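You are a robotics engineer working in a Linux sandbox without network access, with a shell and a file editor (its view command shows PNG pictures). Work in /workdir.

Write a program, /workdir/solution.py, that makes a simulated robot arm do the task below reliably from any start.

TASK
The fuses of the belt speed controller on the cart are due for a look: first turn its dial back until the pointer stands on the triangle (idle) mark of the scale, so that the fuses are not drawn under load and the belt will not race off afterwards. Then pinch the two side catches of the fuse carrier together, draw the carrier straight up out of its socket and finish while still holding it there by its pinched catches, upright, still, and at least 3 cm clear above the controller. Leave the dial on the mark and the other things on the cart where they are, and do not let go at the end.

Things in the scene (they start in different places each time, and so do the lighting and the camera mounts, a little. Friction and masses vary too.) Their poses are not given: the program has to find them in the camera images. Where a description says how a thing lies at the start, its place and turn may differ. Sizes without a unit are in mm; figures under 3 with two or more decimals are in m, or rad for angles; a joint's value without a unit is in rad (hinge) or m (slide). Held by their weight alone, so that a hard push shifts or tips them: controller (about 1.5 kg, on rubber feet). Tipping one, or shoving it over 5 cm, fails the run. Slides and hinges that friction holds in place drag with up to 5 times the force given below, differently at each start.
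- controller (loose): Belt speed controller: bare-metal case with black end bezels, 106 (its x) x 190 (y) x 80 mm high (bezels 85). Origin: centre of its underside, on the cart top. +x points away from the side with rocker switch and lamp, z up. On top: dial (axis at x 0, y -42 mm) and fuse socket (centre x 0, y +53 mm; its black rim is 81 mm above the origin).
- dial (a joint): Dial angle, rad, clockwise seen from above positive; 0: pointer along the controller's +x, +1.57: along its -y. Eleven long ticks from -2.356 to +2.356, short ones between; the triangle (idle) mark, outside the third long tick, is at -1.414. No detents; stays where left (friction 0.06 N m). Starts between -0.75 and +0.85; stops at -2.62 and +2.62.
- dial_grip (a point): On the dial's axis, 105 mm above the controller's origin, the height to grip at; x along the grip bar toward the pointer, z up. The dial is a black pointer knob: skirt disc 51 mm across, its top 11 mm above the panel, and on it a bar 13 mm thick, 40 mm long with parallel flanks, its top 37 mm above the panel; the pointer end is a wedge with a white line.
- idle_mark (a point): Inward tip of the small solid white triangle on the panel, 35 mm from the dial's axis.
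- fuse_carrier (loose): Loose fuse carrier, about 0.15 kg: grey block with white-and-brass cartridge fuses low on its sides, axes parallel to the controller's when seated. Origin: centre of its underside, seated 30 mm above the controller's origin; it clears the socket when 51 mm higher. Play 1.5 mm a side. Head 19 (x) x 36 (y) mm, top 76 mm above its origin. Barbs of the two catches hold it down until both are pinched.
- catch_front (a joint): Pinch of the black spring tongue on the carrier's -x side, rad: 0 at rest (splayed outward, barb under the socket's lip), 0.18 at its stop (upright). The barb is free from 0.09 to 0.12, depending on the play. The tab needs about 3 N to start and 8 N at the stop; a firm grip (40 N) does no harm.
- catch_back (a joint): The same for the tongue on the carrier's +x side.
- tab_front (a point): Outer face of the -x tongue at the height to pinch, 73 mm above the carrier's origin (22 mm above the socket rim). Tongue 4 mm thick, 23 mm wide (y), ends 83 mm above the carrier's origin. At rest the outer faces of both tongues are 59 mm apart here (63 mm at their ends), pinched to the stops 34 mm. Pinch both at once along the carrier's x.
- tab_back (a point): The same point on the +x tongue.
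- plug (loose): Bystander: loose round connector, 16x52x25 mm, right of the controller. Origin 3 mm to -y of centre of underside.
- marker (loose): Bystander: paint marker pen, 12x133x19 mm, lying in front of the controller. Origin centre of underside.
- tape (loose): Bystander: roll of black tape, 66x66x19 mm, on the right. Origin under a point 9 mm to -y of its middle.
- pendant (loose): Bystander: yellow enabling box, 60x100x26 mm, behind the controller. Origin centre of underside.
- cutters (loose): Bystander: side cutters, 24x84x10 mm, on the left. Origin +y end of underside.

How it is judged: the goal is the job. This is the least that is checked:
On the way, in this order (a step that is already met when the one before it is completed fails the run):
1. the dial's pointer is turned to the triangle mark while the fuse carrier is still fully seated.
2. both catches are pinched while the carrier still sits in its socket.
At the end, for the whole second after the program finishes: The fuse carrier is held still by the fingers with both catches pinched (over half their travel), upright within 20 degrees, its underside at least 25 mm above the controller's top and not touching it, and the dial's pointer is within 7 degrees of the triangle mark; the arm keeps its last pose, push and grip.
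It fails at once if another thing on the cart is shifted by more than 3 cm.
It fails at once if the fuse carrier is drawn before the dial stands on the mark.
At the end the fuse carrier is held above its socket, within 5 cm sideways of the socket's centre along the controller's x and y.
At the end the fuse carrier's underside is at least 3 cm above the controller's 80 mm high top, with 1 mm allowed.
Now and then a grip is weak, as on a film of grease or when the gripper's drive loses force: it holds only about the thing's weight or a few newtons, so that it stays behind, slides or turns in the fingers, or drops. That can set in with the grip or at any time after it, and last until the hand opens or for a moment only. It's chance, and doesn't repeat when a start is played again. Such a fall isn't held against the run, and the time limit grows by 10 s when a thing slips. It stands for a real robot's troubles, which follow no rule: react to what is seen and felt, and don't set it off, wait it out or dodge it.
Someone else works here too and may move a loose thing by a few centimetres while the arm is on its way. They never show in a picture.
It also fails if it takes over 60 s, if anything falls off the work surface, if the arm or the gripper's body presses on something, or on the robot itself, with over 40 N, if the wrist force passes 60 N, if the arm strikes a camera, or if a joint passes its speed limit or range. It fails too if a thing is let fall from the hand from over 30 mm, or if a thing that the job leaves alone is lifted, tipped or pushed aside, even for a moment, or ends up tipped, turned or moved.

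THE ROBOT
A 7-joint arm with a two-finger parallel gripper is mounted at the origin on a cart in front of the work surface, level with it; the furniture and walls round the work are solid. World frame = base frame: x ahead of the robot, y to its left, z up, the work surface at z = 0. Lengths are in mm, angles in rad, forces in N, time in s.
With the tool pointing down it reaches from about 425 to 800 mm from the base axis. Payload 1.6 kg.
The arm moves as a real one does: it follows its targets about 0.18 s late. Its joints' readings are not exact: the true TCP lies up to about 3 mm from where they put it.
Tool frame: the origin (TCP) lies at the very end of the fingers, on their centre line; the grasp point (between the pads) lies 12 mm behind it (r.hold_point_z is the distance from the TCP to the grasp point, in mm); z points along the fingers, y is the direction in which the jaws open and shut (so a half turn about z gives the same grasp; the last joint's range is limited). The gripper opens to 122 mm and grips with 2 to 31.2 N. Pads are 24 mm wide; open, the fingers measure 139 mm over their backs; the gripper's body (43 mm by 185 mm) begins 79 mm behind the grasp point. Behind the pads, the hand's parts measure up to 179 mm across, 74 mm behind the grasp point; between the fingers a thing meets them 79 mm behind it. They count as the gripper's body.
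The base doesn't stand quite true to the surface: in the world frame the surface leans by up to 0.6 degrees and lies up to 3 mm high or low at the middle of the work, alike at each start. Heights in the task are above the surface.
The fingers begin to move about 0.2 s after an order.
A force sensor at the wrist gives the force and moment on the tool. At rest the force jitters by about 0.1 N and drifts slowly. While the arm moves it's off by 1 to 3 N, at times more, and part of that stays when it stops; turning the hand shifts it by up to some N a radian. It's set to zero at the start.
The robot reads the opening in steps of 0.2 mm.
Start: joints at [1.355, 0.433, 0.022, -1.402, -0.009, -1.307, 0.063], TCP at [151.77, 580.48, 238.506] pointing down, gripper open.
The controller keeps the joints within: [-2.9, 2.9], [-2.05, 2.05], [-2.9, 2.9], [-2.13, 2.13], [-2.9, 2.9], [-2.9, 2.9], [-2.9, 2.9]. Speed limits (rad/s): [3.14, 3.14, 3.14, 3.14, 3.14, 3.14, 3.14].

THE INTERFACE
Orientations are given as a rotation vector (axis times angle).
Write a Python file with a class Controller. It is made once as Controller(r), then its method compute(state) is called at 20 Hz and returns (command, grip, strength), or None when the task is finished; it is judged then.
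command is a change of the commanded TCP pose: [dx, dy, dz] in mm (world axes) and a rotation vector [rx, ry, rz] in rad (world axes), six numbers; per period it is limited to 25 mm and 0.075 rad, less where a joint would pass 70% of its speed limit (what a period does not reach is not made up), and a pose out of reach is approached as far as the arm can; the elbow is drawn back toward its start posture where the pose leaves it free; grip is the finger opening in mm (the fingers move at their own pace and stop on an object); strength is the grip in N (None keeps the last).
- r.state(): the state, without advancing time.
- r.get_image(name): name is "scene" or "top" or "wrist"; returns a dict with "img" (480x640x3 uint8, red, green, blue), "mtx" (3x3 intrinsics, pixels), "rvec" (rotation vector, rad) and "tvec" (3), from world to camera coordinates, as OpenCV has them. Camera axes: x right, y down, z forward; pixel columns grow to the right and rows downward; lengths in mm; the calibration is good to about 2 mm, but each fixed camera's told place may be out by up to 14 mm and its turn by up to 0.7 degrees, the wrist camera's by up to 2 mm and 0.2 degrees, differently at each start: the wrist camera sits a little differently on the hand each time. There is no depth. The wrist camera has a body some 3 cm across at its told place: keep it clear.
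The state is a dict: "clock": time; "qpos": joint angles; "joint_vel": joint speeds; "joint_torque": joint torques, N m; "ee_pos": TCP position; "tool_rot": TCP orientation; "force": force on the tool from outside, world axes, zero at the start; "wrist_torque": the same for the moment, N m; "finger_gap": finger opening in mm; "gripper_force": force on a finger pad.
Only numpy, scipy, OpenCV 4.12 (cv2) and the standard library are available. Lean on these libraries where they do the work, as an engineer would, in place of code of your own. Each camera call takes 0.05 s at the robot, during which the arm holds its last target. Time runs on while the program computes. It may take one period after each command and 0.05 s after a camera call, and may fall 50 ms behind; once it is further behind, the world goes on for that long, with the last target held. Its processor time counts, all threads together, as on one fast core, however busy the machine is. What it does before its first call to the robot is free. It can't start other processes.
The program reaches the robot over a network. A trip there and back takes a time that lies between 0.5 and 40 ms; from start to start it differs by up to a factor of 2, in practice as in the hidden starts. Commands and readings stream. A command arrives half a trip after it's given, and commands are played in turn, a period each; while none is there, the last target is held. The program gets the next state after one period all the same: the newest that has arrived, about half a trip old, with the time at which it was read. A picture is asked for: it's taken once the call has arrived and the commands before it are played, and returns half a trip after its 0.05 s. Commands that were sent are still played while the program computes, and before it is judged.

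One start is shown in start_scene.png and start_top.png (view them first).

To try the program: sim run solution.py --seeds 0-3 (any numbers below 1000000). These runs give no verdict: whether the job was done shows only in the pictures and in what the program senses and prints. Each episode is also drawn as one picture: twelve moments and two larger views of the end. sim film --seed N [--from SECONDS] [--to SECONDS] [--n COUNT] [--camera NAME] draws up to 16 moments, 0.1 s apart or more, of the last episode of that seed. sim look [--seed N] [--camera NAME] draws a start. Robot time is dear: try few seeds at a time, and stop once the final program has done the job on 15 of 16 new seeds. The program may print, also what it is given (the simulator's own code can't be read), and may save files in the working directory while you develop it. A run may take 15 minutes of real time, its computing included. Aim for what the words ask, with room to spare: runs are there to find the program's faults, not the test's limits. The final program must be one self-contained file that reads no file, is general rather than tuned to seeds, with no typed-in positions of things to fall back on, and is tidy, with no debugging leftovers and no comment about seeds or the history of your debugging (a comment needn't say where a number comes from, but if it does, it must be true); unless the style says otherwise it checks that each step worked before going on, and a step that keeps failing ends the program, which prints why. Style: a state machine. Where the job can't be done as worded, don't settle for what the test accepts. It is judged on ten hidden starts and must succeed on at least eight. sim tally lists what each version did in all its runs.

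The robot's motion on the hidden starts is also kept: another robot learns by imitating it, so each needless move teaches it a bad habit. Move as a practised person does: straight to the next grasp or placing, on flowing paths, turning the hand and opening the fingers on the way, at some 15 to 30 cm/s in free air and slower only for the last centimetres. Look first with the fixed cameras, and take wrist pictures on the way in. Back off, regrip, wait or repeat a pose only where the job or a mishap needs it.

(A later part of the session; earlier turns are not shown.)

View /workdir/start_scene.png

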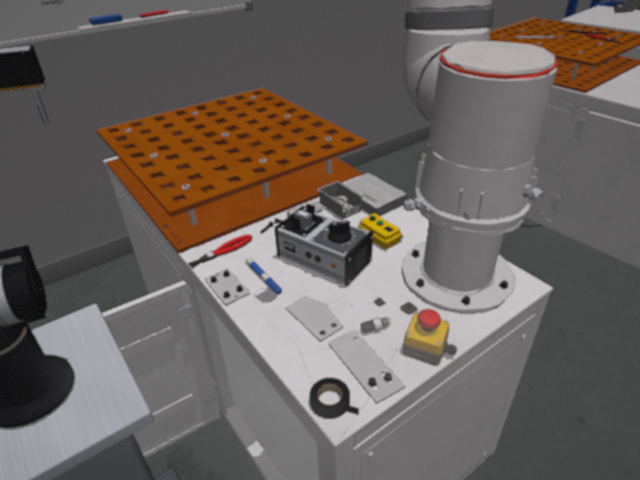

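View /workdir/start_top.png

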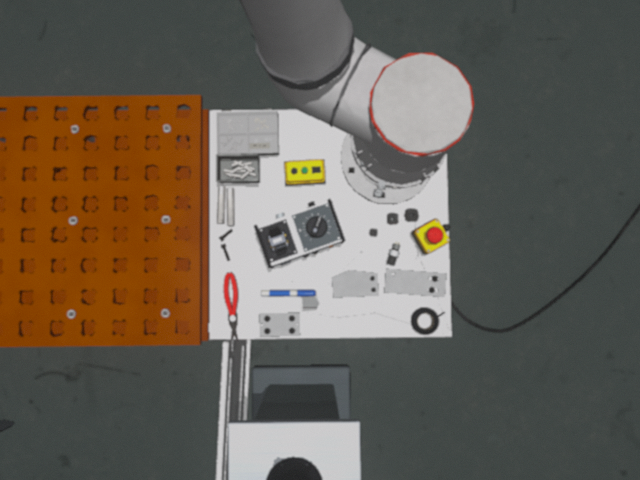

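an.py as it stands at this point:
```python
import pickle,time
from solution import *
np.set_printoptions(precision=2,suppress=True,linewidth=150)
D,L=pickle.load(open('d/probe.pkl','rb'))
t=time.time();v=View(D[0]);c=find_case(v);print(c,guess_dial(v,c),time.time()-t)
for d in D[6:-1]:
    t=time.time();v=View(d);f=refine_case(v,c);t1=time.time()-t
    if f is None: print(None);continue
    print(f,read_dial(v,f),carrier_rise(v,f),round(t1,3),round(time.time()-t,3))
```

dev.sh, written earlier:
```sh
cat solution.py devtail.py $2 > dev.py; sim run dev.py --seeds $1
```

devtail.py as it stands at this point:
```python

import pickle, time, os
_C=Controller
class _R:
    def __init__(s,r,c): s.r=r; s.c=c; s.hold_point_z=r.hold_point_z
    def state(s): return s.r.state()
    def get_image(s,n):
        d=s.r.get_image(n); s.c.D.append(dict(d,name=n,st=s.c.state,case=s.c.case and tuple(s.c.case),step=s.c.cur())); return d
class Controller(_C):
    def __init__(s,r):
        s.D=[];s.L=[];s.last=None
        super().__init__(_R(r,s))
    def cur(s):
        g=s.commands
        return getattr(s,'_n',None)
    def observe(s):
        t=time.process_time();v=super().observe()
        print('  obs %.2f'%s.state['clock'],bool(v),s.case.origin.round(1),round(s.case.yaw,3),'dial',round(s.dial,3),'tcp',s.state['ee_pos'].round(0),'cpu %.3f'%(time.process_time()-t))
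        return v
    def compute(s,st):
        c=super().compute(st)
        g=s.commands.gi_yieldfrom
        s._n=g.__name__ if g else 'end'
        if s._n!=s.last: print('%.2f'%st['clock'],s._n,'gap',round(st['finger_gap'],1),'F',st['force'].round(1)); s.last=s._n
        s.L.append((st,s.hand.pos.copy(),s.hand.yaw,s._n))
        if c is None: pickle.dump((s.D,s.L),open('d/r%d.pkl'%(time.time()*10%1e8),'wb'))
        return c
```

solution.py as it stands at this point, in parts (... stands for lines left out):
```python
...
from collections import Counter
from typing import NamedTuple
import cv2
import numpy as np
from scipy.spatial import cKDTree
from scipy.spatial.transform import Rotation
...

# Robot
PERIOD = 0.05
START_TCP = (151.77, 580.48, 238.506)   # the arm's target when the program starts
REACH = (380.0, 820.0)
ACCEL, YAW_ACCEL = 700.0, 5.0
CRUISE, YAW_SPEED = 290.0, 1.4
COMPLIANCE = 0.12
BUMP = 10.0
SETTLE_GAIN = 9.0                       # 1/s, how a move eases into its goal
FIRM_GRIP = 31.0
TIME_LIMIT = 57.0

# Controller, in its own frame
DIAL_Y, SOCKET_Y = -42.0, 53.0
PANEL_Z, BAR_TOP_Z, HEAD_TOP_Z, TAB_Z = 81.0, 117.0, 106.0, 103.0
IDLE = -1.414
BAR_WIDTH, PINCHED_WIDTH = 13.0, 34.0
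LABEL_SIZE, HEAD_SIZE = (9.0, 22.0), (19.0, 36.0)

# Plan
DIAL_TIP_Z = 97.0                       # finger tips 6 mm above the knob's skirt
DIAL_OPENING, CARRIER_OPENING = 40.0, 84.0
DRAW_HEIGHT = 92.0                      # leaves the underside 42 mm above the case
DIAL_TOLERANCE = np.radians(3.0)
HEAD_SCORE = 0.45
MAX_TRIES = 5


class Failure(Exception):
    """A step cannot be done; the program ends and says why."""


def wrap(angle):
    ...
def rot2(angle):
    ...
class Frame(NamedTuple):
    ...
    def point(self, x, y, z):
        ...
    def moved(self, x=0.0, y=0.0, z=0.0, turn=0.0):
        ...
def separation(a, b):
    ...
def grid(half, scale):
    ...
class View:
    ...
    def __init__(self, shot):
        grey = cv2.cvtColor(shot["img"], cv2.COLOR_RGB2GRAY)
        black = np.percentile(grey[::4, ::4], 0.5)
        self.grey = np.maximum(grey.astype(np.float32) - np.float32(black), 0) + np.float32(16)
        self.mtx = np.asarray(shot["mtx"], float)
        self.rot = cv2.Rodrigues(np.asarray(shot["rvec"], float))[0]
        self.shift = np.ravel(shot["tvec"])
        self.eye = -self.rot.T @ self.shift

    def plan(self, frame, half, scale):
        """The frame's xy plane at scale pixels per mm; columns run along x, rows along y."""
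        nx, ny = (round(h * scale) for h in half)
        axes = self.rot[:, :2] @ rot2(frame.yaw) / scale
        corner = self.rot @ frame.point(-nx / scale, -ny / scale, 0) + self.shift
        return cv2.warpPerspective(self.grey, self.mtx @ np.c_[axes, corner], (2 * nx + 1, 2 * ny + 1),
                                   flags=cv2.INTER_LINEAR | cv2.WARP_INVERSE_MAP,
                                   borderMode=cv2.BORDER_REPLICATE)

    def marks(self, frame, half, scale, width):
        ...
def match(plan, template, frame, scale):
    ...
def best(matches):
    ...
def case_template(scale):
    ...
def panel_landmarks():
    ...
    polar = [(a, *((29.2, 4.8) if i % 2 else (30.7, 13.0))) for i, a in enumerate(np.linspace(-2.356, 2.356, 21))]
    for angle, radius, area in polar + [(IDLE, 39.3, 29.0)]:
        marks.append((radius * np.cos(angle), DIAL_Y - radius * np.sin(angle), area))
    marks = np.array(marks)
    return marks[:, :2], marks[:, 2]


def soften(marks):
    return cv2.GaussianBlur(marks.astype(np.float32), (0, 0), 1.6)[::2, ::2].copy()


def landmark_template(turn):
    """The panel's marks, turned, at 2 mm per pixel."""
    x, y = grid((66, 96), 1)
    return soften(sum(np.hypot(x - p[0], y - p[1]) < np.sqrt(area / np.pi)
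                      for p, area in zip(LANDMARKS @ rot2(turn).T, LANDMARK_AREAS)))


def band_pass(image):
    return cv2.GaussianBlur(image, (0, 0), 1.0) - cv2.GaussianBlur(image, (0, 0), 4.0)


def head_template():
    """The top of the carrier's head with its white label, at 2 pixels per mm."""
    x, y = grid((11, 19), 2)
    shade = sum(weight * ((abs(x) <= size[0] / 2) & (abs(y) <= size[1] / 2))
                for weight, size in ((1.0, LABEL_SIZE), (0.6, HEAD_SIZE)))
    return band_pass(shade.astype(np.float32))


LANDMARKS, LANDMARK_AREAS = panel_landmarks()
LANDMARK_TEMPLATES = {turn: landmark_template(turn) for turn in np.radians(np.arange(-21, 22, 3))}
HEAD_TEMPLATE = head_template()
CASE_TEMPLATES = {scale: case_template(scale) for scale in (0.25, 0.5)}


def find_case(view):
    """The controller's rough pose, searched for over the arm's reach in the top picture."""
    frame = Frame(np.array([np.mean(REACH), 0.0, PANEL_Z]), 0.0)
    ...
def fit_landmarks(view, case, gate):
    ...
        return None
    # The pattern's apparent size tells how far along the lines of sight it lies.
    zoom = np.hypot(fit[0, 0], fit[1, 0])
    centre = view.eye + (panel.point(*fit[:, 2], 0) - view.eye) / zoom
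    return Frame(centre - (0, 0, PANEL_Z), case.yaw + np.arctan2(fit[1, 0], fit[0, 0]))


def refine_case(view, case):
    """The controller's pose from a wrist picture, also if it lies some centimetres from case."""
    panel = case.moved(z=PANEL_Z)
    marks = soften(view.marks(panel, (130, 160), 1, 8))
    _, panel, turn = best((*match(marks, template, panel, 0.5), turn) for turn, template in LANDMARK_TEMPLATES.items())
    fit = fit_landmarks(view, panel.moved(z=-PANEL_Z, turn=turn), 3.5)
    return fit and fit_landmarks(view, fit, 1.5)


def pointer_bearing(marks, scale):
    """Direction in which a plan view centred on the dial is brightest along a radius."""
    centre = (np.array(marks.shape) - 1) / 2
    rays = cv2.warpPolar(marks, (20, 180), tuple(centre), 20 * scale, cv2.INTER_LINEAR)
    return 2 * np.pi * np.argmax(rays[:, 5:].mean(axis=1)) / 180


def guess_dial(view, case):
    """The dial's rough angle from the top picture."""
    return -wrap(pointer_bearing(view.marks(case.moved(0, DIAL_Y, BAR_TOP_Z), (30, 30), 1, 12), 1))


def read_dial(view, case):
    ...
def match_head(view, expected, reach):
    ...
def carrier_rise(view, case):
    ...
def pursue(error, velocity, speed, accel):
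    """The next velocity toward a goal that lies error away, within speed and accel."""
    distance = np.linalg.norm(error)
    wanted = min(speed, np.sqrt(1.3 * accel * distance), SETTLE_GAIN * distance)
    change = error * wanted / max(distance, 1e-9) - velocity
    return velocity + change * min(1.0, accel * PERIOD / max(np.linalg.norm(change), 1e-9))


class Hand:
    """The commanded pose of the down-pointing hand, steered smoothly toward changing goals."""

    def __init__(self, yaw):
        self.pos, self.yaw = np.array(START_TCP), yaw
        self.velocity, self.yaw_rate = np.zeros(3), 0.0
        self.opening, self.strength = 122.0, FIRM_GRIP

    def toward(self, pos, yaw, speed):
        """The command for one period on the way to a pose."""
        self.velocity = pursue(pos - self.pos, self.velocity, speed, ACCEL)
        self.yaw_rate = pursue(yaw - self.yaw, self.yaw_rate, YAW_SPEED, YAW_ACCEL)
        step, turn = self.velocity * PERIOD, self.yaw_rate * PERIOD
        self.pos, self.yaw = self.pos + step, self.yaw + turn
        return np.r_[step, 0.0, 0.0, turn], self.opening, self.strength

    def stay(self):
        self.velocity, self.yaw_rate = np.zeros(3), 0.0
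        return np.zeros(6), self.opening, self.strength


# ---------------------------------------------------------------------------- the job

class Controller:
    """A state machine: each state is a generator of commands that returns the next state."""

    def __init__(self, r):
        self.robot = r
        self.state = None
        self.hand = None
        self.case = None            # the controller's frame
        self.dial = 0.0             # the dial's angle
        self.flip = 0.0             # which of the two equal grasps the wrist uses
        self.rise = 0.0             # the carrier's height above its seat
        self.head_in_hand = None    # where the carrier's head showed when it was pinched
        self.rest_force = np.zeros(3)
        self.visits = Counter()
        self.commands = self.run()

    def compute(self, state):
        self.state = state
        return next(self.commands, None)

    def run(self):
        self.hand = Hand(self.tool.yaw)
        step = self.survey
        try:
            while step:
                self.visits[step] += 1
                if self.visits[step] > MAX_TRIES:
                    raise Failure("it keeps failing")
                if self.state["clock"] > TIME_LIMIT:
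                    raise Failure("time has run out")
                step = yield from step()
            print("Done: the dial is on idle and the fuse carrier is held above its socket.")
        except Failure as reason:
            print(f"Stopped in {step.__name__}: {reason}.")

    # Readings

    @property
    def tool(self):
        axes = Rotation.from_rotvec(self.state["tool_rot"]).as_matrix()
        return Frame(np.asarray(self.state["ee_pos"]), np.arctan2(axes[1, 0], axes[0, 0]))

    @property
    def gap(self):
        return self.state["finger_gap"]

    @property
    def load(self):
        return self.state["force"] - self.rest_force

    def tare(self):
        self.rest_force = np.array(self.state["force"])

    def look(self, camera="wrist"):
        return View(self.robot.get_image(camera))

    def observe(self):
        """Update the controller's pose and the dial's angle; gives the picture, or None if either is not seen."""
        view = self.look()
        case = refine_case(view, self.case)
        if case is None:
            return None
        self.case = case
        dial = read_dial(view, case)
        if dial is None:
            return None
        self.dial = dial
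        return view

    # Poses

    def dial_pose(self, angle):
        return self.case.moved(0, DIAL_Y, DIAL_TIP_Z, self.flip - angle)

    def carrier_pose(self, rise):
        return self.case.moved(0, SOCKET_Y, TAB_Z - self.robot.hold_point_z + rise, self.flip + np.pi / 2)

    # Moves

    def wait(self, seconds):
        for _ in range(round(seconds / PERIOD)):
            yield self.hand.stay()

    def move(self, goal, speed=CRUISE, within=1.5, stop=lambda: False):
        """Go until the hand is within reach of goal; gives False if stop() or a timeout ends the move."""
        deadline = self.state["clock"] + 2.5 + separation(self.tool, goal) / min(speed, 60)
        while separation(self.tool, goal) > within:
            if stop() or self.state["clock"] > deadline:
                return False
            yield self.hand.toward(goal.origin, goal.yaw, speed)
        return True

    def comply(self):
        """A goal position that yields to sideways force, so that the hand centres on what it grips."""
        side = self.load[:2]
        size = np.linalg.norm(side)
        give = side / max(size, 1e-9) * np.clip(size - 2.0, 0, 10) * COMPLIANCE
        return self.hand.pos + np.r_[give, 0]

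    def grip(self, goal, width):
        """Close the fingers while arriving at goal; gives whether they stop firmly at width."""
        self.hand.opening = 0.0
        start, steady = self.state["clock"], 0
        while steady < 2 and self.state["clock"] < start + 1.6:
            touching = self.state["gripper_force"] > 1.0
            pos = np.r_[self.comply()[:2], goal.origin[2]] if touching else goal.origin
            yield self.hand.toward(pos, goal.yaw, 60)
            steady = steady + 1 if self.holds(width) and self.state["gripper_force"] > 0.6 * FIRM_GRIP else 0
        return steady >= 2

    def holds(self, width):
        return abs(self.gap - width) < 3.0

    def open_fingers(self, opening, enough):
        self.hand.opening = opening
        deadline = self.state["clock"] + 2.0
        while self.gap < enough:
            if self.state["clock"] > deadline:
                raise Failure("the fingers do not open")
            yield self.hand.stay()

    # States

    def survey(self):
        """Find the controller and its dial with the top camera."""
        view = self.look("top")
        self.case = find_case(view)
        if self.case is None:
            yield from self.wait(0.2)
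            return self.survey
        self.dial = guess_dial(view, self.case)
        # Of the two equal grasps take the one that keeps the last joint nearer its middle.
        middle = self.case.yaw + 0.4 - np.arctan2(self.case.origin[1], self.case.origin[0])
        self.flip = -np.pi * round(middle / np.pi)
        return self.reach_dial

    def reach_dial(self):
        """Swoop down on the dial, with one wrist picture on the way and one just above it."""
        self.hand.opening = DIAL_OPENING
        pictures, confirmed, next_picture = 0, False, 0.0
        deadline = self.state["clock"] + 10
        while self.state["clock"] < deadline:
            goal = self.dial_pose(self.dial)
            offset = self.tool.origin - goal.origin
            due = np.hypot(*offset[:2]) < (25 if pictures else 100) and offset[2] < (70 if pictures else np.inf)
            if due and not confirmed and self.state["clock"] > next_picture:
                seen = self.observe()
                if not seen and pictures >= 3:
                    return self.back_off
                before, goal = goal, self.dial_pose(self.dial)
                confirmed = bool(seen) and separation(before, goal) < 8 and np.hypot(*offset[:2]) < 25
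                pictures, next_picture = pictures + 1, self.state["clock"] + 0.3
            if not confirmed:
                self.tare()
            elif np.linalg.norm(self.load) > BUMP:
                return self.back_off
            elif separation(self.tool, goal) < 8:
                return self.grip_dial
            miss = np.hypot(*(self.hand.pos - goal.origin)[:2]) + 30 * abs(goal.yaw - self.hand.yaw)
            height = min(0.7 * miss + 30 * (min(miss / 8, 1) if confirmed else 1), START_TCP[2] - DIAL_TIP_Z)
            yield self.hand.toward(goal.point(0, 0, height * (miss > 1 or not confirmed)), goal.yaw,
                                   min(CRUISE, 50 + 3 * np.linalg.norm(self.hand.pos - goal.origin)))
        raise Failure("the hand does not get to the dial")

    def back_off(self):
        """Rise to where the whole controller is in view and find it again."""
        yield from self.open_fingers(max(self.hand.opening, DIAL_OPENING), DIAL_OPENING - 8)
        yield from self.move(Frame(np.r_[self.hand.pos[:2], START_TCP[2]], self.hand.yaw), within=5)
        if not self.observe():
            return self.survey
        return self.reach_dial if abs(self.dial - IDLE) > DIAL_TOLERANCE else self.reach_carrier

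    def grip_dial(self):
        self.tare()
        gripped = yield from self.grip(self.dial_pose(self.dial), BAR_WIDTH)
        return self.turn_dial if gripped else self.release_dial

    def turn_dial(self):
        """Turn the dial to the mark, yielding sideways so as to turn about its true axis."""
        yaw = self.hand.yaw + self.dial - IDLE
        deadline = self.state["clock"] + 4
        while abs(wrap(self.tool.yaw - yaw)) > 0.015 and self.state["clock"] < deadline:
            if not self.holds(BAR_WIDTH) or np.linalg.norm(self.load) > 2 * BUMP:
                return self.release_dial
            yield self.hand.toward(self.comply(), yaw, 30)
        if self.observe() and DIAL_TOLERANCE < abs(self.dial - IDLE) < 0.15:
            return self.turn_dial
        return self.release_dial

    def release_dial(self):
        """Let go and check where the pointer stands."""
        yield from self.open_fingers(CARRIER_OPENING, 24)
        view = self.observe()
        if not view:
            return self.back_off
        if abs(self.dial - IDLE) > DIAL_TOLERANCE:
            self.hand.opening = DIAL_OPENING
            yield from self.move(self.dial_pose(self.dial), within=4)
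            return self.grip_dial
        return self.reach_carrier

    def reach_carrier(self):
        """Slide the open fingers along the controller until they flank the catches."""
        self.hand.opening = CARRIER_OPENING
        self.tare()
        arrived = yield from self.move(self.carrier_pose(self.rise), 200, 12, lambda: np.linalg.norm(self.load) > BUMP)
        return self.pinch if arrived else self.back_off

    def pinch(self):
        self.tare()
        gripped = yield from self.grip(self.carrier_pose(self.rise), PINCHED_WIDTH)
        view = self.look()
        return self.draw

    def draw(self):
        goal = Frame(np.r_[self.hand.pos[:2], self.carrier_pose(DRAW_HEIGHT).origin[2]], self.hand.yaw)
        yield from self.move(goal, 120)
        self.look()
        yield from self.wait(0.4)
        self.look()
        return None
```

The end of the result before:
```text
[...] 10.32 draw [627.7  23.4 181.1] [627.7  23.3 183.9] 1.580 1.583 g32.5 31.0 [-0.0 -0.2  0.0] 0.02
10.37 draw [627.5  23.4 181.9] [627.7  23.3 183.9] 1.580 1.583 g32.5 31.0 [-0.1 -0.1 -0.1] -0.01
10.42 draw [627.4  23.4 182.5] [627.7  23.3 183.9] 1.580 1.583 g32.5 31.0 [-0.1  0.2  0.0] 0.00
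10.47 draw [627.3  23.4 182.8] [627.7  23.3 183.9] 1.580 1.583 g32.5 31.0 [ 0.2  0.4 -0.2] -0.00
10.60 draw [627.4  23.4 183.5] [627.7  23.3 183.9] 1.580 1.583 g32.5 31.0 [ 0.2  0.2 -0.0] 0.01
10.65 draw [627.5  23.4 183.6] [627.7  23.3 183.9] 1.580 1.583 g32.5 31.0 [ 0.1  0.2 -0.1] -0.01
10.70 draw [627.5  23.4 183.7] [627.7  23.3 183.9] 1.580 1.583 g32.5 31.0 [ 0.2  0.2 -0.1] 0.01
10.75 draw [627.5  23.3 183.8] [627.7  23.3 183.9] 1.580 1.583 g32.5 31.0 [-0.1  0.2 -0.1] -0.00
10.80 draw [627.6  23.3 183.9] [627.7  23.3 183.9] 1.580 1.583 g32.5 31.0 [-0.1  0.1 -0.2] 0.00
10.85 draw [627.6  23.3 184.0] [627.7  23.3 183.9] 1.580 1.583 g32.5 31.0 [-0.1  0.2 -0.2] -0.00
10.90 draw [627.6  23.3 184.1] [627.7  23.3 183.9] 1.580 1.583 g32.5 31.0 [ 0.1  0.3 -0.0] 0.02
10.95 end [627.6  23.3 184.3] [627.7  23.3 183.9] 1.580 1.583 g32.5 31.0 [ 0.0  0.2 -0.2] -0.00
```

```bash
cd /workdir; cat > shots.py <<'E'
import pickle,glob,sys,numpy as np,cv2
f=sys.argv[1] if sys.argv[1].endswith('pkl') else sorted(glob.glob('d/r*.pkl'))[int(sys.argv[1])]
D,L=pickle.load(open(f,'rb'))
o=[]
for d in D[1:]:
    i=(255*(d['img']/255.)**.7).astype('u1');cv2.putText(i,'%.2f %s'%(d['st']['clock'],d['step']),(5,20),0,.7,(255,0,0),2);o.append(i)
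o=o[-12:]
while len(o)%3:o.append(o[0]*0)
cv2.imwrite('d/m.png',np.vstack([np.hstack(o[i:i+3]) for i in range(0,len(o),3)])[...,::-1])
E
python3 shots.py -1
```

View /workdir/d/m.png

View /workdir/pics/film_4_0.png

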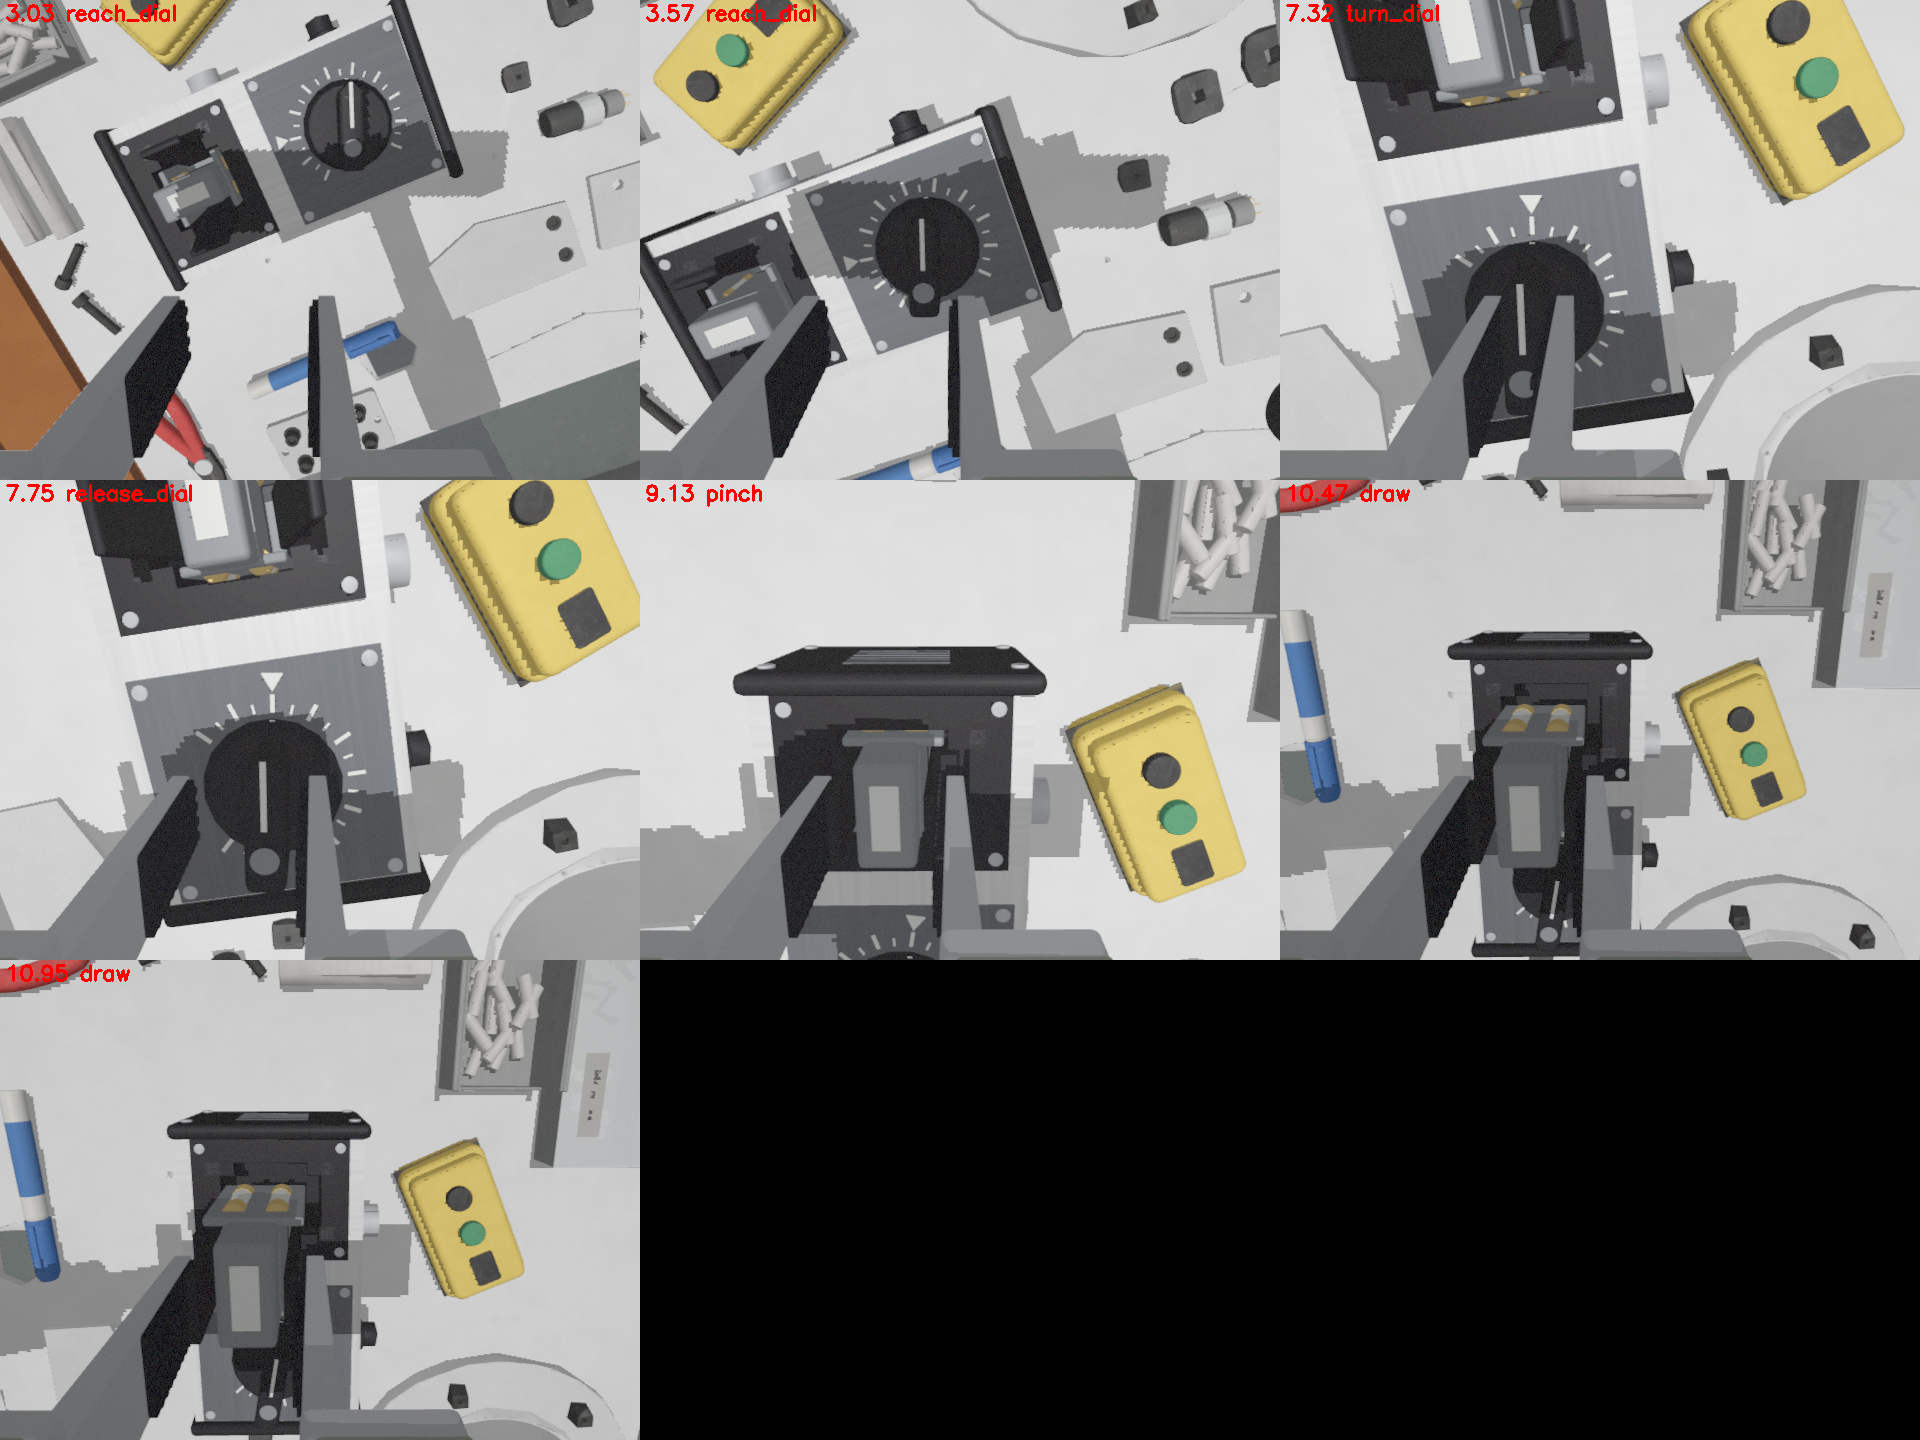

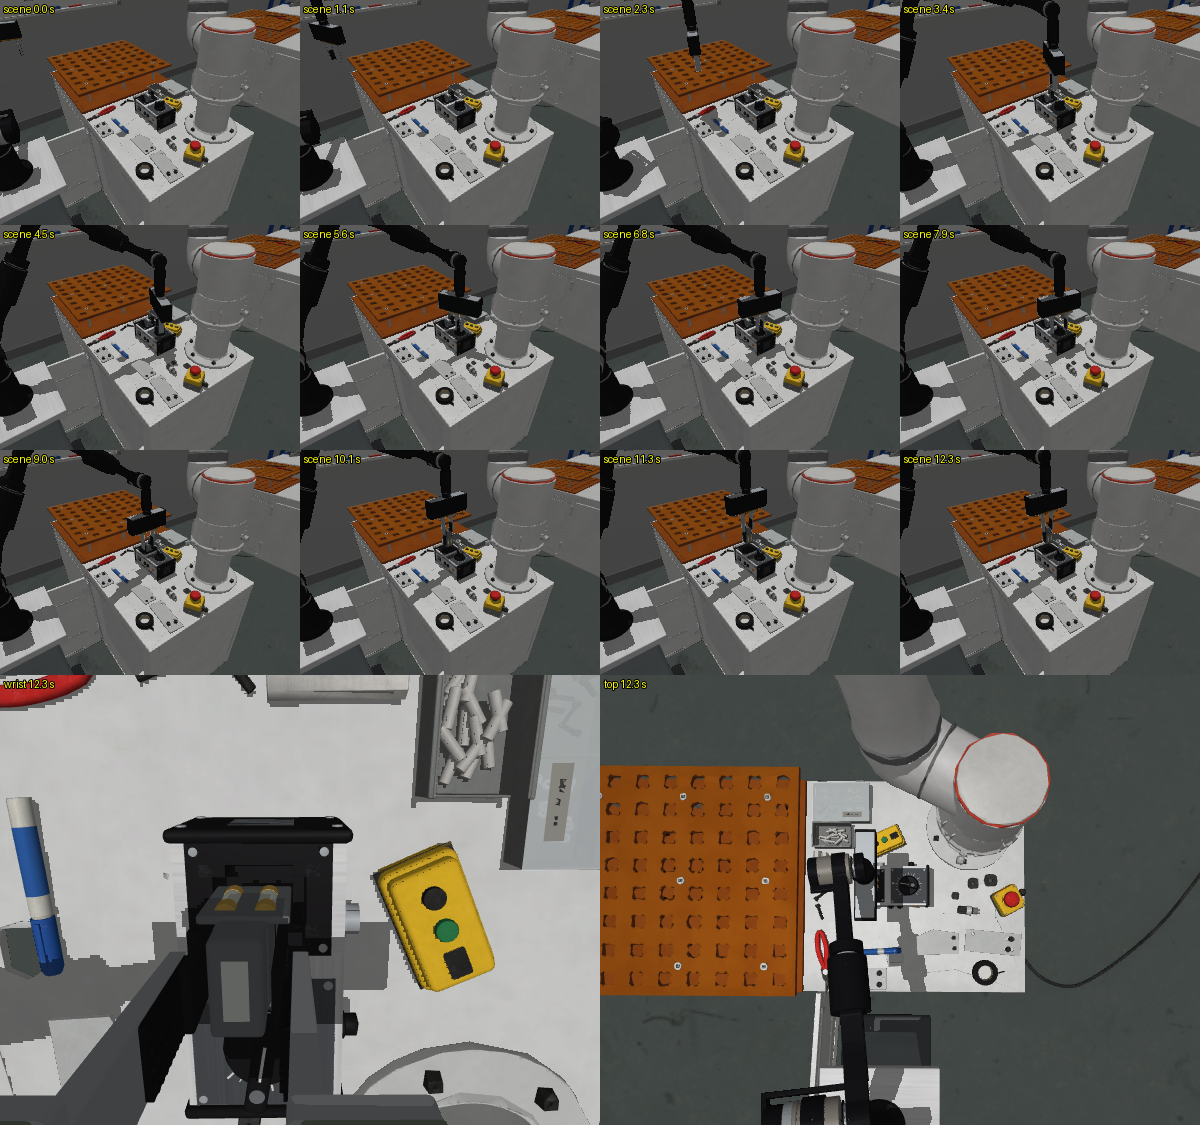

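```bash
cd /workdir; cat > an.py <<'E'
import pickle,time,cProfile,pstats
from solution import *
D,L=pickle.load(open('d/probe.pkl','rb'))
c=find_case(View(D[0]))
def f():
  for d in D[6:-1]:
    v=View(d);f=refine_case(v,c);read_dial(v,f);carrier_rise(v,f)
cProfile.run('f()','d/prof');pstats.Stats('d/prof').sort_stats('tottime').print_stats(8)
E
python3 an.py
```

```text
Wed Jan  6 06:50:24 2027    d/prof

         21336 function calls in 1.360 seconds

   Ordered by: internal time
   List reduced from 147 to 8 due to restriction <8>

   ncalls  tottime  percall  cumtime  percall filename:lineno(function)
      225    1.133    0.005    1.133    0.005 {matchTemplate}
      126    0.049    0.000    0.049    0.000 {warpPerspective}
      234    0.028    0.000    0.028    0.000 {GaussianBlur}
       36    0.018    0.000    0.018    0.000 {morphologyEx}
      225    0.015    0.000    1.177    0.005 /workdir/solution.py:109(match)
        9    0.013    0.001    0.022    0.002 /workdir/solution.py:84(__init__)
       18    0.009    0.000    0.009    0.000 {connectedComponentsWithStats}
```

```bash
cd /workdir; python3 - <<'E'
s=open('solution.py').read()
a=s.index('def soften');b=s.index('def band_pass')
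s=s[:a]+s[b:]
s=s.replace("LANDMARK_TEMPLATES = {turn: landmark_template(turn) for turn in np.radians(np.arange(-21, 22, 3))}\n","")
a=s.index('def refine_case');b=s.index('def pointer_bearing')
s=s[:a]+'''def refine_case(view, case):
    """The controller's pose from a wrist picture, also if it lies up to 64 mm from case."""
    half, reach = np.array([130, 160]), 32
    spots = band_pass(view.marks(case.moved(z=PANEL_Z), half, 1, 8), 1.6)[::2, ::2]

    def vote(turn):
        corners = np.round((LANDMARKS @ rot2(turn).T + half) / 2).astype(int) - reach
        votes = sum(spots[y:y + 2 * reach + 1, x:x + 2 * reach + 1] for x, y in corners)
        _, score, _, peak = cv2.minMaxLoc(votes)
        return score, case.moved(*(2 * (np.array(peak) - reach)), turn=turn)

    _, rough = best(map(vote, np.radians(np.arange(-20, 21, 2))))
    fit = fit_landmarks(view, rough, 3.5)
    return fit and fit_landmarks(view, fit, 1.5)


'''+s[b:]
s=s.replace('''def band_pass(image):
    return cv2.GaussianBlur(image, (0, 0), 1.0) -''','''def band_pass(image, fine=1.0):
    return cv2.GaussianBlur(image, (0, 0), fine) -''')
s=s.replace('''        self.eye = -self.rot.T @ self.shift
''','''        self.eye = self.to_world(np.zeros(3))

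    def to_camera(self, point):
        return self.rot @ point + self.shift

    def to_world(self, point):
        return self.rot.T @ (point - self.shift)
''').replace("self.rot @ frame.point(-nx / scale, -ny / scale, 0) + self.shift","self.to_camera(frame.point(-nx / scale, -ny / scale, 0))")
s=s.replace("COMPLIANCE = 0.12\n","").replace("BAR_WIDTH, PINCHED_WIDTH = 13.0, 34.0","BAR_WIDTH, PINCHED_WIDTH = 13.0, 33.0")
s=s.replace("DRAW_HEIGHT = 92.0                      # leaves the underside 42 mm above the case","DRAW_HEIGHT = 90.0                      # leaves the underside 40 mm above the case")
a=s.index('    # Moves')
s=s[:a]+'''    # Moves

    def wait(self, seconds):
        for _ in range(round(seconds / PERIOD)):
            yield self.hand.stay()

    def move(self, goal, speed=CRUISE, within=1.5, stop=lambda: False):
        """Go until the hand is within reach of goal; gives False if stop() or a timeout ends the move."""
        deadline = self.clock + 2.5 + separation(self.tool, goal) / min(speed, 100)
        while separation(self.tool, goal) > within:
            if stop() or self.clock > deadline:
                return False
            yield self.hand.toward(goal.origin, goal.yaw, speed)
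        return True

    def follow_grip(self, anchor, yaw):
        """The command that lets the hand go a little way from anchor with what it grips, without straining."""
        give = np.array([4.0, 4.0, 1.5])
        return self.hand.toward(np.clip(self.tool.origin, anchor - give, anchor + give), yaw, 30)

    def close_until_touch(self, goal):
        """Close the fingers while the hand settles at goal."""
        self.hand.opening = 0.0
        deadline = self.clock + 1.2
        while self.state["gripper_force"] < 1.0 and self.clock < deadline:
            yield self.hand.toward(goal.origin, goal.yaw, 60)

    def squeeze(self, goal, width):
        """Let the grip build up; gives whether the fingers stand firmly at width."""
        deadline = self.clock + 0.6
        while not self.holds(width):
            if self.clock > deadline:
                return False
            yield self.follow_grip(goal.origin, goal.yaw)
        return True

    def open_fingers(self, opening, enough, yaw=None):
        """Open the fingers where the hand is, and go on once they are enough apart."""
        self.hand.opening = opening
        here = self.tool.origin
        deadline = self.clock + 2.0
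        while self.gap < enough:
            if self.clock > deadline:
                raise Failure("the fingers do not open")
            yield self.hand.toward(here, self.hand.yaw if yaw is None else yaw, CRUISE)

    def swoop(self, pose, clearance):
        """Come down on pose() in one curve, with a wrist picture on the way and one from just above.

        The hand stays clearance higher until a picture from above confirms the pose.
        Gives whether it got there.
        """
        pictures, confirmed, next_picture = 0, False, 0.0
        deadline = self.clock + 8
        while self.clock < deadline:
            goal = pose()
            offset = self.tool.origin - goal.origin
            above = np.hypot(*offset[:2]) < 25 and offset[2] < clearance + 45
            due = above or (pictures == 0 and np.hypot(*offset[:2]) < 100)
            if due and not confirmed and self.clock > next_picture:
                seen = self.observe()
                if not seen and pictures >= 2:
                    return False
                before, goal = goal, pose()
                confirmed = seen and above and separation(before, goal) < 8
                pictures, next_picture = pictures + 1, self.clock + 0.4
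            if not confirmed:
                self.tare()
            elif self.bumped():
                return False
            elif separation(self.tool, goal) < 9:
                return True
            miss = np.hypot(*(self.hand.pos - goal.origin)[:2]) + 30 * abs(goal.yaw - self.hand.yaw)
            height = 0.7 * miss + clearance * (np.clip(miss / 4 - 1, 0, 1) if confirmed else 1)
            target = np.r_[goal.origin[:2], min(goal.origin[2] + height, START_TCP[2])]
            speed = min(CRUISE, 50 + 3 * np.linalg.norm(self.hand.pos - goal.origin))
            yield self.hand.toward(target, goal.yaw, speed)
        return False

    # States

    def survey(self):
        """Find the controller and its dial with the top camera."""
        view = self.look("top")
        case = find_case(view)
        if case is None:
            yield from self.wait(0.2)
            return self.survey
        self.case, self.dial = case, guess_dial(view, case)
        # Of the two equal grasps take the one that keeps the last joint nearer its middle.
        middle = case.yaw + 0.4 - np.arctan2(case.origin[1], case.origin[0])
        self.flip = -np.pi * round(middle / np.pi)
        return self.reach_dial

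    def reach_dial(self):
        """Bring the open fingers down on both sides of the dial's bar."""
        self.hand.opening = DIAL_OPENING
        arrived = yield from self.swoop(lambda: self.dial_pose(self.dial), 30)
        return self.grip_dial if arrived else self.back_off

    def grip_dial(self):
        goal = self.dial_pose(self.dial)
        yield from self.close_until_touch(goal)
        gripped = yield from self.squeeze(goal, BAR_WIDTH)
        return self.turn_dial if gripped else self.regrip_dial

    def turn_dial(self):
        """Turn the pointer to the mark and let go as it comes to rest; stop if the bar prises the fingers apart."""
        goal = self.dial_pose(IDLE)
        self.tare()
        deadline = self.clock + 4
        while abs(wrap(self.tool.yaw - goal.yaw)) > 0.055:
            if not self.holds(BAR_WIDTH) or self.bumped(2) or self.clock > deadline:
                return self.regrip_dial
            yield self.follow_grip(goal.origin, goal.yaw)
        yield from self.open_fingers(CARRIER_OPENING, BAR_WIDTH + 3, goal.yaw)
        return self.check_dial

    def regrip_dial(self):
        print("The grip on the dial is not firm: letting go to grip again.")
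        yield from self.open_fingers(DIAL_OPENING, DIAL_OPENING - 6)
        return self.check_dial

    def check_dial(self):
        """See where the pointer stands; if it is off the mark, line the fingers up with the bar again."""
        if not self.observe():
            return self.back_off
        if self.dial_is_idle:
            return self.reach_carrier
        self.hand.opening = DIAL_OPENING
        self.tare()
        arrived = yield from self.move(self.dial_pose(self.dial), within=5, stop=self.bumped)
        return self.grip_dial if arrived else self.back_off

    def back_off(self):
        """Rise to where the whole controller is in view and find it again."""
        print("The controller is not as expected: rising to look again.")
        yield from self.move(Frame(np.r_[self.tool.origin[:2], START_TCP[2]], self.hand.yaw), within=10)
        if not self.observe():
            return self.make_way
        return self.find_carrier if self.dial_is_idle else self.reach_dial

    def make_way(self):
        """Take the arm out of the top camera's line of sight."""
        yield from self.move(Frame(self.hand.pos + (-80, 200, 0), self.hand.yaw), within=20)
        return self.survey

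    def reach_carrier(self):
        """Bring the open fingers to both sides of the catches; they pass clear of the knob on the way."""
        self.hand.opening = CARRIER_OPENING
        self.tare()
        arrived = yield from self.move(self.carrier_pose(self.rise), 200, 14, self.bumped)
        return self.pinch if arrived else self.back_off

    def pinch(self):
        """Pinch both catches, and note where the carrier's head then shows in the wrist picture."""
        goal = self.carrier_pose(self.rise)
        yield from self.close_until_touch(goal)
        view = self.look()
        score, head = match_head(view, self.case.moved(0, SOCKET_Y, HEAD_TOP_Z + self.rise), 8)
        gripped = yield from self.squeeze(goal, PINCHED_WIDTH)
        if not gripped or score < HEAD_SCORE:
            print("The catches are not firmly pinched: letting go to grip again.")
            return self.find_carrier
        self.head_in_camera = view.to_camera(head.origin)
        self.pinched_at = Frame(self.tool.origin, goal.yaw)
        return self.draw

    def draw(self):
        """Draw the carrier straight up, watching the grip and the pull."""
        self.tare()
        goal = self.pinched_at.moved(z=DRAW_HEIGHT - self.rise)
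        drawn = yield from self.move(goal, 130, 2.0, lambda: not self.holds(PINCHED_WIDTH) or self.bumped(2))
        return self.check_hold if drawn else self.put_back

    def check_hold(self):
        """Finish if the carrier sits in the fingers as it did when it was pinched."""
        view = self.look()
        expected = Frame(view.to_world(self.head_in_camera), self.case.yaw)
        score, head = match_head(view, expected, 8)
        yield from self.wait(0.1)
        if score > HEAD_SCORE and separation(head, expected) < SLIP and self.holds(PINCHED_WIDTH):
            return None
        return self.put_back

    def put_back(self):
        """After a slip, lower the carrier into its socket as long as it is between the fingers."""
        print("The carrier has slipped: putting it back to grip again.")
        self.tare()
        yield from self.move(self.pinched_at, 100, 3, lambda: self.gap < PINCHED_WIDTH - 4 or self.load[2] > BUMP)
        return self.find_carrier

    def find_carrier(self):
        """Let go and see how the carrier stands in its socket, from higher up if need be."""
        yield from self.open_fingers(CARRIER_OPENING, CARRIER_OPENING - 6)
        for attempt in range(2):
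            view = self.look()
            self.case = refine_case(view, self.case) or self.case
            rise = carrier_rise(view, self.case)
            if rise is not None and self.is_over_carrier():
                self.rise = rise if rise > 5 else 0.0
                return self.reach_carrier
            lookout = self.carrier_pose(DRAW_HEIGHT + 20)
            yield from self.move(Frame(np.r_[self.tool.origin[:2], lookout.origin[2]], self.hand.yaw), within=25)
            yield from self.move(lookout, within=5)
        raise Failure("the fuse carrier no longer stands in its socket")
'''
s=s.replace('''    @property
    def gap(self):''','''    @property
    def clock(self):
        return self.state["clock"]

    @property
    def gap(self):''').replace('if self.state["clock"] > TIME_LIMIT','if self.clock > TIME_LIMIT')
s=s.replace('''    def tare(self):''','''    @property
    def dial_is_idle(self):
        return abs(self.dial - IDLE) < DIAL_TOLERANCE

    def is_over_carrier(self):
        return np.hypot(*(self.tool.origin - self.carrier_pose(0).origin)[:2]) < 8

    def holds(self, width):
        return abs(self.gap - width) < 3.0 and self.state["gripper_force"] > 0.5 * FIRM_GRIP

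    def bumped(self, factor=1):
        return np.linalg.norm(self.load) > factor * BUMP

    def tare(self):''')
a=s.index('    def observe');b=s.index('    # Poses')
s=s[:a]+'''    def observe(self):
        """Update the controller's pose and the dial's angle; gives whether both are seen."""
        view = self.look()
        case = refine_case(view, self.case)
        if case is None:
            return False
        self.case = case
        dial = read_dial(view, case)
        if dial is None:
            return False
        self.dial = dial
        return True

'''+s[b:]
s=s.replace("        self.head_in_hand = None    # where the carrier's head showed when it was pinched\n","        self.pinched_at = None      # the hand's pose when it pinched the carrier\n        self.head_in_camera = None  # where the carrier's head then lay before the wrist camera\n")
s=s.replace("HEAD_SCORE = 0.45\n","HEAD_SCORE = 0.45\nSLIP = 2.5\n")
open('solution.py','w').write(s)
s=open('devtail.py').read()
s=s.replace("_C=Controller","""_C=Controller
_mh=match_head
def match_head(v,e,r):
    sc,h=_mh(v,e,r)
    if r==8: print('  head %.2f'%sc,((h.origin-e.origin)[:2]@rot2(e.yaw)).round(1))
    return sc,h
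_cr=carrier_rise
def carrier_rise(v,c):
    x=_cr(v,c);print('  rise',x);return x
np.set_printoptions(suppress=True)""")
s=s.replace("pickle.dump((s.D,s.L),open('d/r%d.pkl'%(time.time()*10%1e8),'wb'))","f='d/r%d.pkl'%(time.time()*1000%1e10);pickle.dump((s.D,s.L),open(f,'wb'));print(f)")
open('devtail.py','w').write(s)
E
mv d/r*.pkl d/first.pkl; python3 an.py | head -12; sh dev.sh 1-4
```

```text
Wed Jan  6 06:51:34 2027    d/prof

         30102 function calls in 0.559 seconds

   Ordered by: internal time
   List reduced from 154 to 8 due to restriction <8>

   ncalls  tottime  percall  cumtime  percall filename:lineno(function)
       90    0.317    0.004    0.317    0.004 {matchTemplate}
      126    0.046    0.000    0.046    0.000 {warpPerspective}
      243    0.032    0.000    0.032    0.000 {GaussianBlur}
      189    0.028    0.000    0.040    0.000 {built-in method builtins.sum}
seed 1: ran (13.64 s)
  peaks (forces smoothed over 0.04 s; joint_speed as a share of its limit): {'wrist_N': 12.86, 'joint_speed': 0.38}
  printed:
    0.00 reach_dial gap 122.0 F [0. 0. 0.]
      obs 2.87 True [621.1 -30.8  -0.6] 0.432 dial -0.49 tcp [570.  22. 224.] cpu 0.031
      obs 3.40 True [621.4 -30.7   0.4] 0.432 dial -0.494 tcp [625. -49. 166.] cpu 0.037
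    4.03 grip_dial gap 40.1 F [-0.   0.5  1.2]
    4.48 turn_dial gap 12.9 F [ 0.2 -0.4  2.6]
      obs 5.88 True [622.4 -31.7   0.1] 0.431 dial -1.393 tcp [642. -71.  93.] cpu 0.045
    5.88 reach_carrier gap 20.7 F [ 0.3  0.8 -0.2]
    6.71 pinch gap 84.0 F [-0.6 -0.3  2.7]
      head 0.47 [-0.  1.]
    7.24 draw gap 32.5 F [0.8 0.8 4.8]
      head 0.40 [-0.5 -0.5]
    8.39 check_hold gap 32.5 F [ 0.4  0.1 -0.2]
    The carrier has slipped: putting it back to grip again.
    8.57 put_back gap 32.5 F [ 0.3  0.2 -0.4]
    9.78 find_carrier gap 32.5 F [0.  0.3 0. ]
      rise 2.0837592990231144
    10.32 pinch gap 81.7 F [-0.  -0.1  2.6]
      head 0.49 [-0.5  1. ]
    10.98 draw gap 32.7 F [0.7 0.5 1.2]
      head 0.48 [ 0.  -0.5]
    12.13 check_hold gap 32.7 F [ 0.4  0.2 -0.4]
    Done: the dial is on idle and the fuse carrier is held above its socket.
    12.32 end gap 32.7 F [ 0.5  0.2 -0.3]
    d/r9218321244.pkl
seed 2: ran (13.41 s)
  peaks (forces smoothed over 0.04 s; joint_speed as a share of its limit): {'wrist_N': 12.11, 'joint_speed': 0.37}
  printed:
    0.00 reach_dial gap 122.0 F [0. 0. 0.]
      obs 2.82 True [591.6 -18.5  -1.1] 0.043 dial -0.581 tcp [546.  23. 225.] cpu 0.029
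      obs 3.30 True [591.4 -17.9  -0.7] 0.043 dial -0.576 tcp [590. -38. 171.] cpu 0.038
    3.88 grip_dial gap 40.1 F [0.1 0.1 1.8]
    4.33 turn_dial gap 12.9 F [ 0.2 -0.3  4. ]
      obs 5.68 True [592.7 -17.6  -0.2] 0.044 dial -1.388 tcp [594. -59.  92.] cpu 0.025
    5.68 reach_carrier gap 20.7 F [ 0.7  0.1 -0.1]
    6.52 pinch gap 84.0 F [ 0.3 -0.8  1.7]
      head 0.47 [1.  1.5]
    7.05 draw gap 32.5 F [-1.5  0.1 11. ]
      head 0.43 [ 0.5 -0.5]
    8.20 check_hold gap 32.5 F [ 0.3 -0.1  0.4]
    The carrier has slipped: putting it back to grip again.
    8.38 put_back gap 32.5 F [ 0.1 -0.2  0.3]
    9.58 find_carrier gap 32.5 F [ 0.4 -0.2  0.2]
      rise -0.9349812574013185
    10.13 pinch gap 81.7 F [ 0.4 -0.5  1.7]
      head 0.51 [1. 1.]
    10.80 draw gap 32.7 F [ 0.1 -0.1  4. ]
      head 0.51 [-0.  -0.5]
    11.90 check_hold gap 32.7 F [ 0.3 -0.1  0.5]
    Done: the dial is on idle and the fuse carrier is held above its socket.
    12.08 end gap 32.7 F [ 0.5 -0.1  0.3]
    d/r9218324498.pkl
seed 3: ran (28.83 s)
  peaks (forces smoothed over 0.04 s; joint_speed as a share of its limit): {'wrist_N': 13.05, 'joint_speed': 0.36}
  printed:
    0.00 reach_dial gap 122.0 F [0. 0. 0.]
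      obs 2.87 True [616.8  -0.7   0.1] 0.266 dial -0.706 tcp [570.  23. 224.] cpu 0.047
      obs 3.35 True [617.2  -0.7   0.8] 0.266 dial -0.698 tcp [618. -30. 166.] cpu 0.028
    3.93 grip_dial gap 40.1 F [0.5 0.  1.5]
    4.38 turn_dial gap 12.9 F [-0.6 -0.1  3.1]
      obs 5.63 True [617.7  -0.6   0.6] 0.266 dial -1.394 tcp [630. -41.  93.] cpu 0.035
    5.63 reach_carrier gap 20.7 F [ 0.8  0.5 -0.2]
    6.46 pinch gap 84.0 F [ 0.5 -0.6  1.5]
      head 0.49 [1.  1.5]
    6.99 draw gap 32.5 F [-1.1  0.2  7.4]
      head 0.37 [ 0.5 -1. ]
    8.14 check_hold gap 32.5 F [-0.1 -0.2 -0.5]
    The carrier has slipped: putting it back to grip again.
    8.32 put_back gap 32.5 F [ 0.  -0.4 -0.7]
    9.52 find_carrier gap 32.5 F [ 0.2 -0.3 -0.3]
      rise None
      rise -0.5175746981786915
    11.10 reach_carrier gap 84.0 F [ 0.3 -0.1  1.4]
    12.08 pinch gap 84.0 F [ 0.1 -0.1  1.1]
      head 0.45 [2.  1.5]
    12.66 draw gap 32.7 F [ 0.3 -0.1 -0.4]
      head 0.43 [-0. -2.]
    13.81 check_hold gap 32.7 F [-0.2 -0.3 -0.2]
    The carrier has slipped: putting it back to grip again.
    13.99 put_back gap 32.7 F [-0.  -0.1 -0.3]
    15.19 find_carrier gap 32.7 F [ 0.5 -0.  -0.3]
      rise None
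      rise -0.5086242426207548
    16.82 reach_carrier gap 84.0 F [ 0.2 -0.1  0.9]
    17.80 pinch gap 84.0 F [0.3 0.1 1.6]
      head 0.44 [ 2.  -1.5]
    The catches are not firmly pinched: letting go to grip again.
    18.38 find_carrier gap 32.7 F [ 0.4 -0.4 -0. ]
      rise -3.5584897883432802
    18.93 pinch gap 81.7 F [ 0.3 -0.1  1.1]
      head 0.52 [0. 2.]
    19.54 draw gap 32.5 F [-3.1 -0.5 12.6]
      head 0.38 [ 0. -1.]
    20.69 check_hold gap 32.5 F [ 0.  -0.2 -0.5]
    The carrier has slipped: putting it back to grip again.
    20.88 put_back gap 32.5 F [ 0.2  0.  -0.4]
    22.07 find_carrier gap 32.5 F [ 0.2  0.  -0.8]
      rise -2.742363697320627
    22.62 pinch gap 81.7 F [-0.8 -0.2  1.8]
      head 0.50 [0.5 1.5]
    23.28 draw gap 32.7 F [0.6 0.2 2. ]
      head 0.41 [-0.5 -1. ]
    24.38 check_hold gap 32.7 F [ 0.1  0.4 -0.4]
    The carrier has slipped: putting it back to grip again.
    24.57 put_back gap 32.7 F [ 0.2  0.1 -0.5]
    25.82 find_carrier gap 32.7 F [ 0.5  0.  -0.5]
      rise None
      rise -0.5238212244154852
    Stopped in reach_carrier: it keeps failing.
    27.44 end gap 84.0 F [ 0.1 -0.1  1.1]
    d/r9218343346.pkl
seed 4: ran (10.16 s)
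  peaks (forces smoothed over 0.04 s; joint_speed as a share of its limit): {'wrist_N': 12.42, 'joint_speed': 0.39}
  printed:
    0.00 reach_dial gap 122.0 F [0. 0. 0.]
      obs 2.92 True [592.  -53.6  -1.9] 0.041 dial -0.191 tcp [533. -17. 222.] cpu 0.034
      obs 3.40 True [592.3 -53.8  -1.3] 0.042 dial -0.188 tcp [577. -77. 166.] cpu 0.029
    4.03 grip_dial gap 40.1 F [0.4 0.4 1.1]
    4.48 turn_dial gap 12.9 F [-0.8  0.9  4.2]
      obs 6.08 True [593.1 -53.5  -1.4] 0.041 dial -1.394 tcp [595. -96.  92.] cpu 0.044
    6.08 reach_carrier gap 19.6 F [0.5 0.2 0.8]
    6.92 pinch gap 84.0 F [0.7 1.  2.1]
      head 0.53 [0.5 1.5]
    7.50 draw gap 32.7 F [0.4 0.4 7.5]
      head 0.47 [ 0. -1.]
    8.65 check_hold gap 32.7 F [ 0.7 -0.2  0.1]
    Done: the dial is on idle and the fuse carrier is held above its socket.
    8.82 end gap 32.7 F [ 0.5 -0.3  0. ]
    d/r9218316679.pkl
seed 1 drawn, picture: /workdir/pics/film_8_1.png
seed 2 drawn, picture: /workdir/pics/film_8_2.png
seed 3 drawn, picture: /workdir/pics/film_8_3.png
seed 4 drawn, picture: /workdir/pics/film_8_4.png
4 run
```

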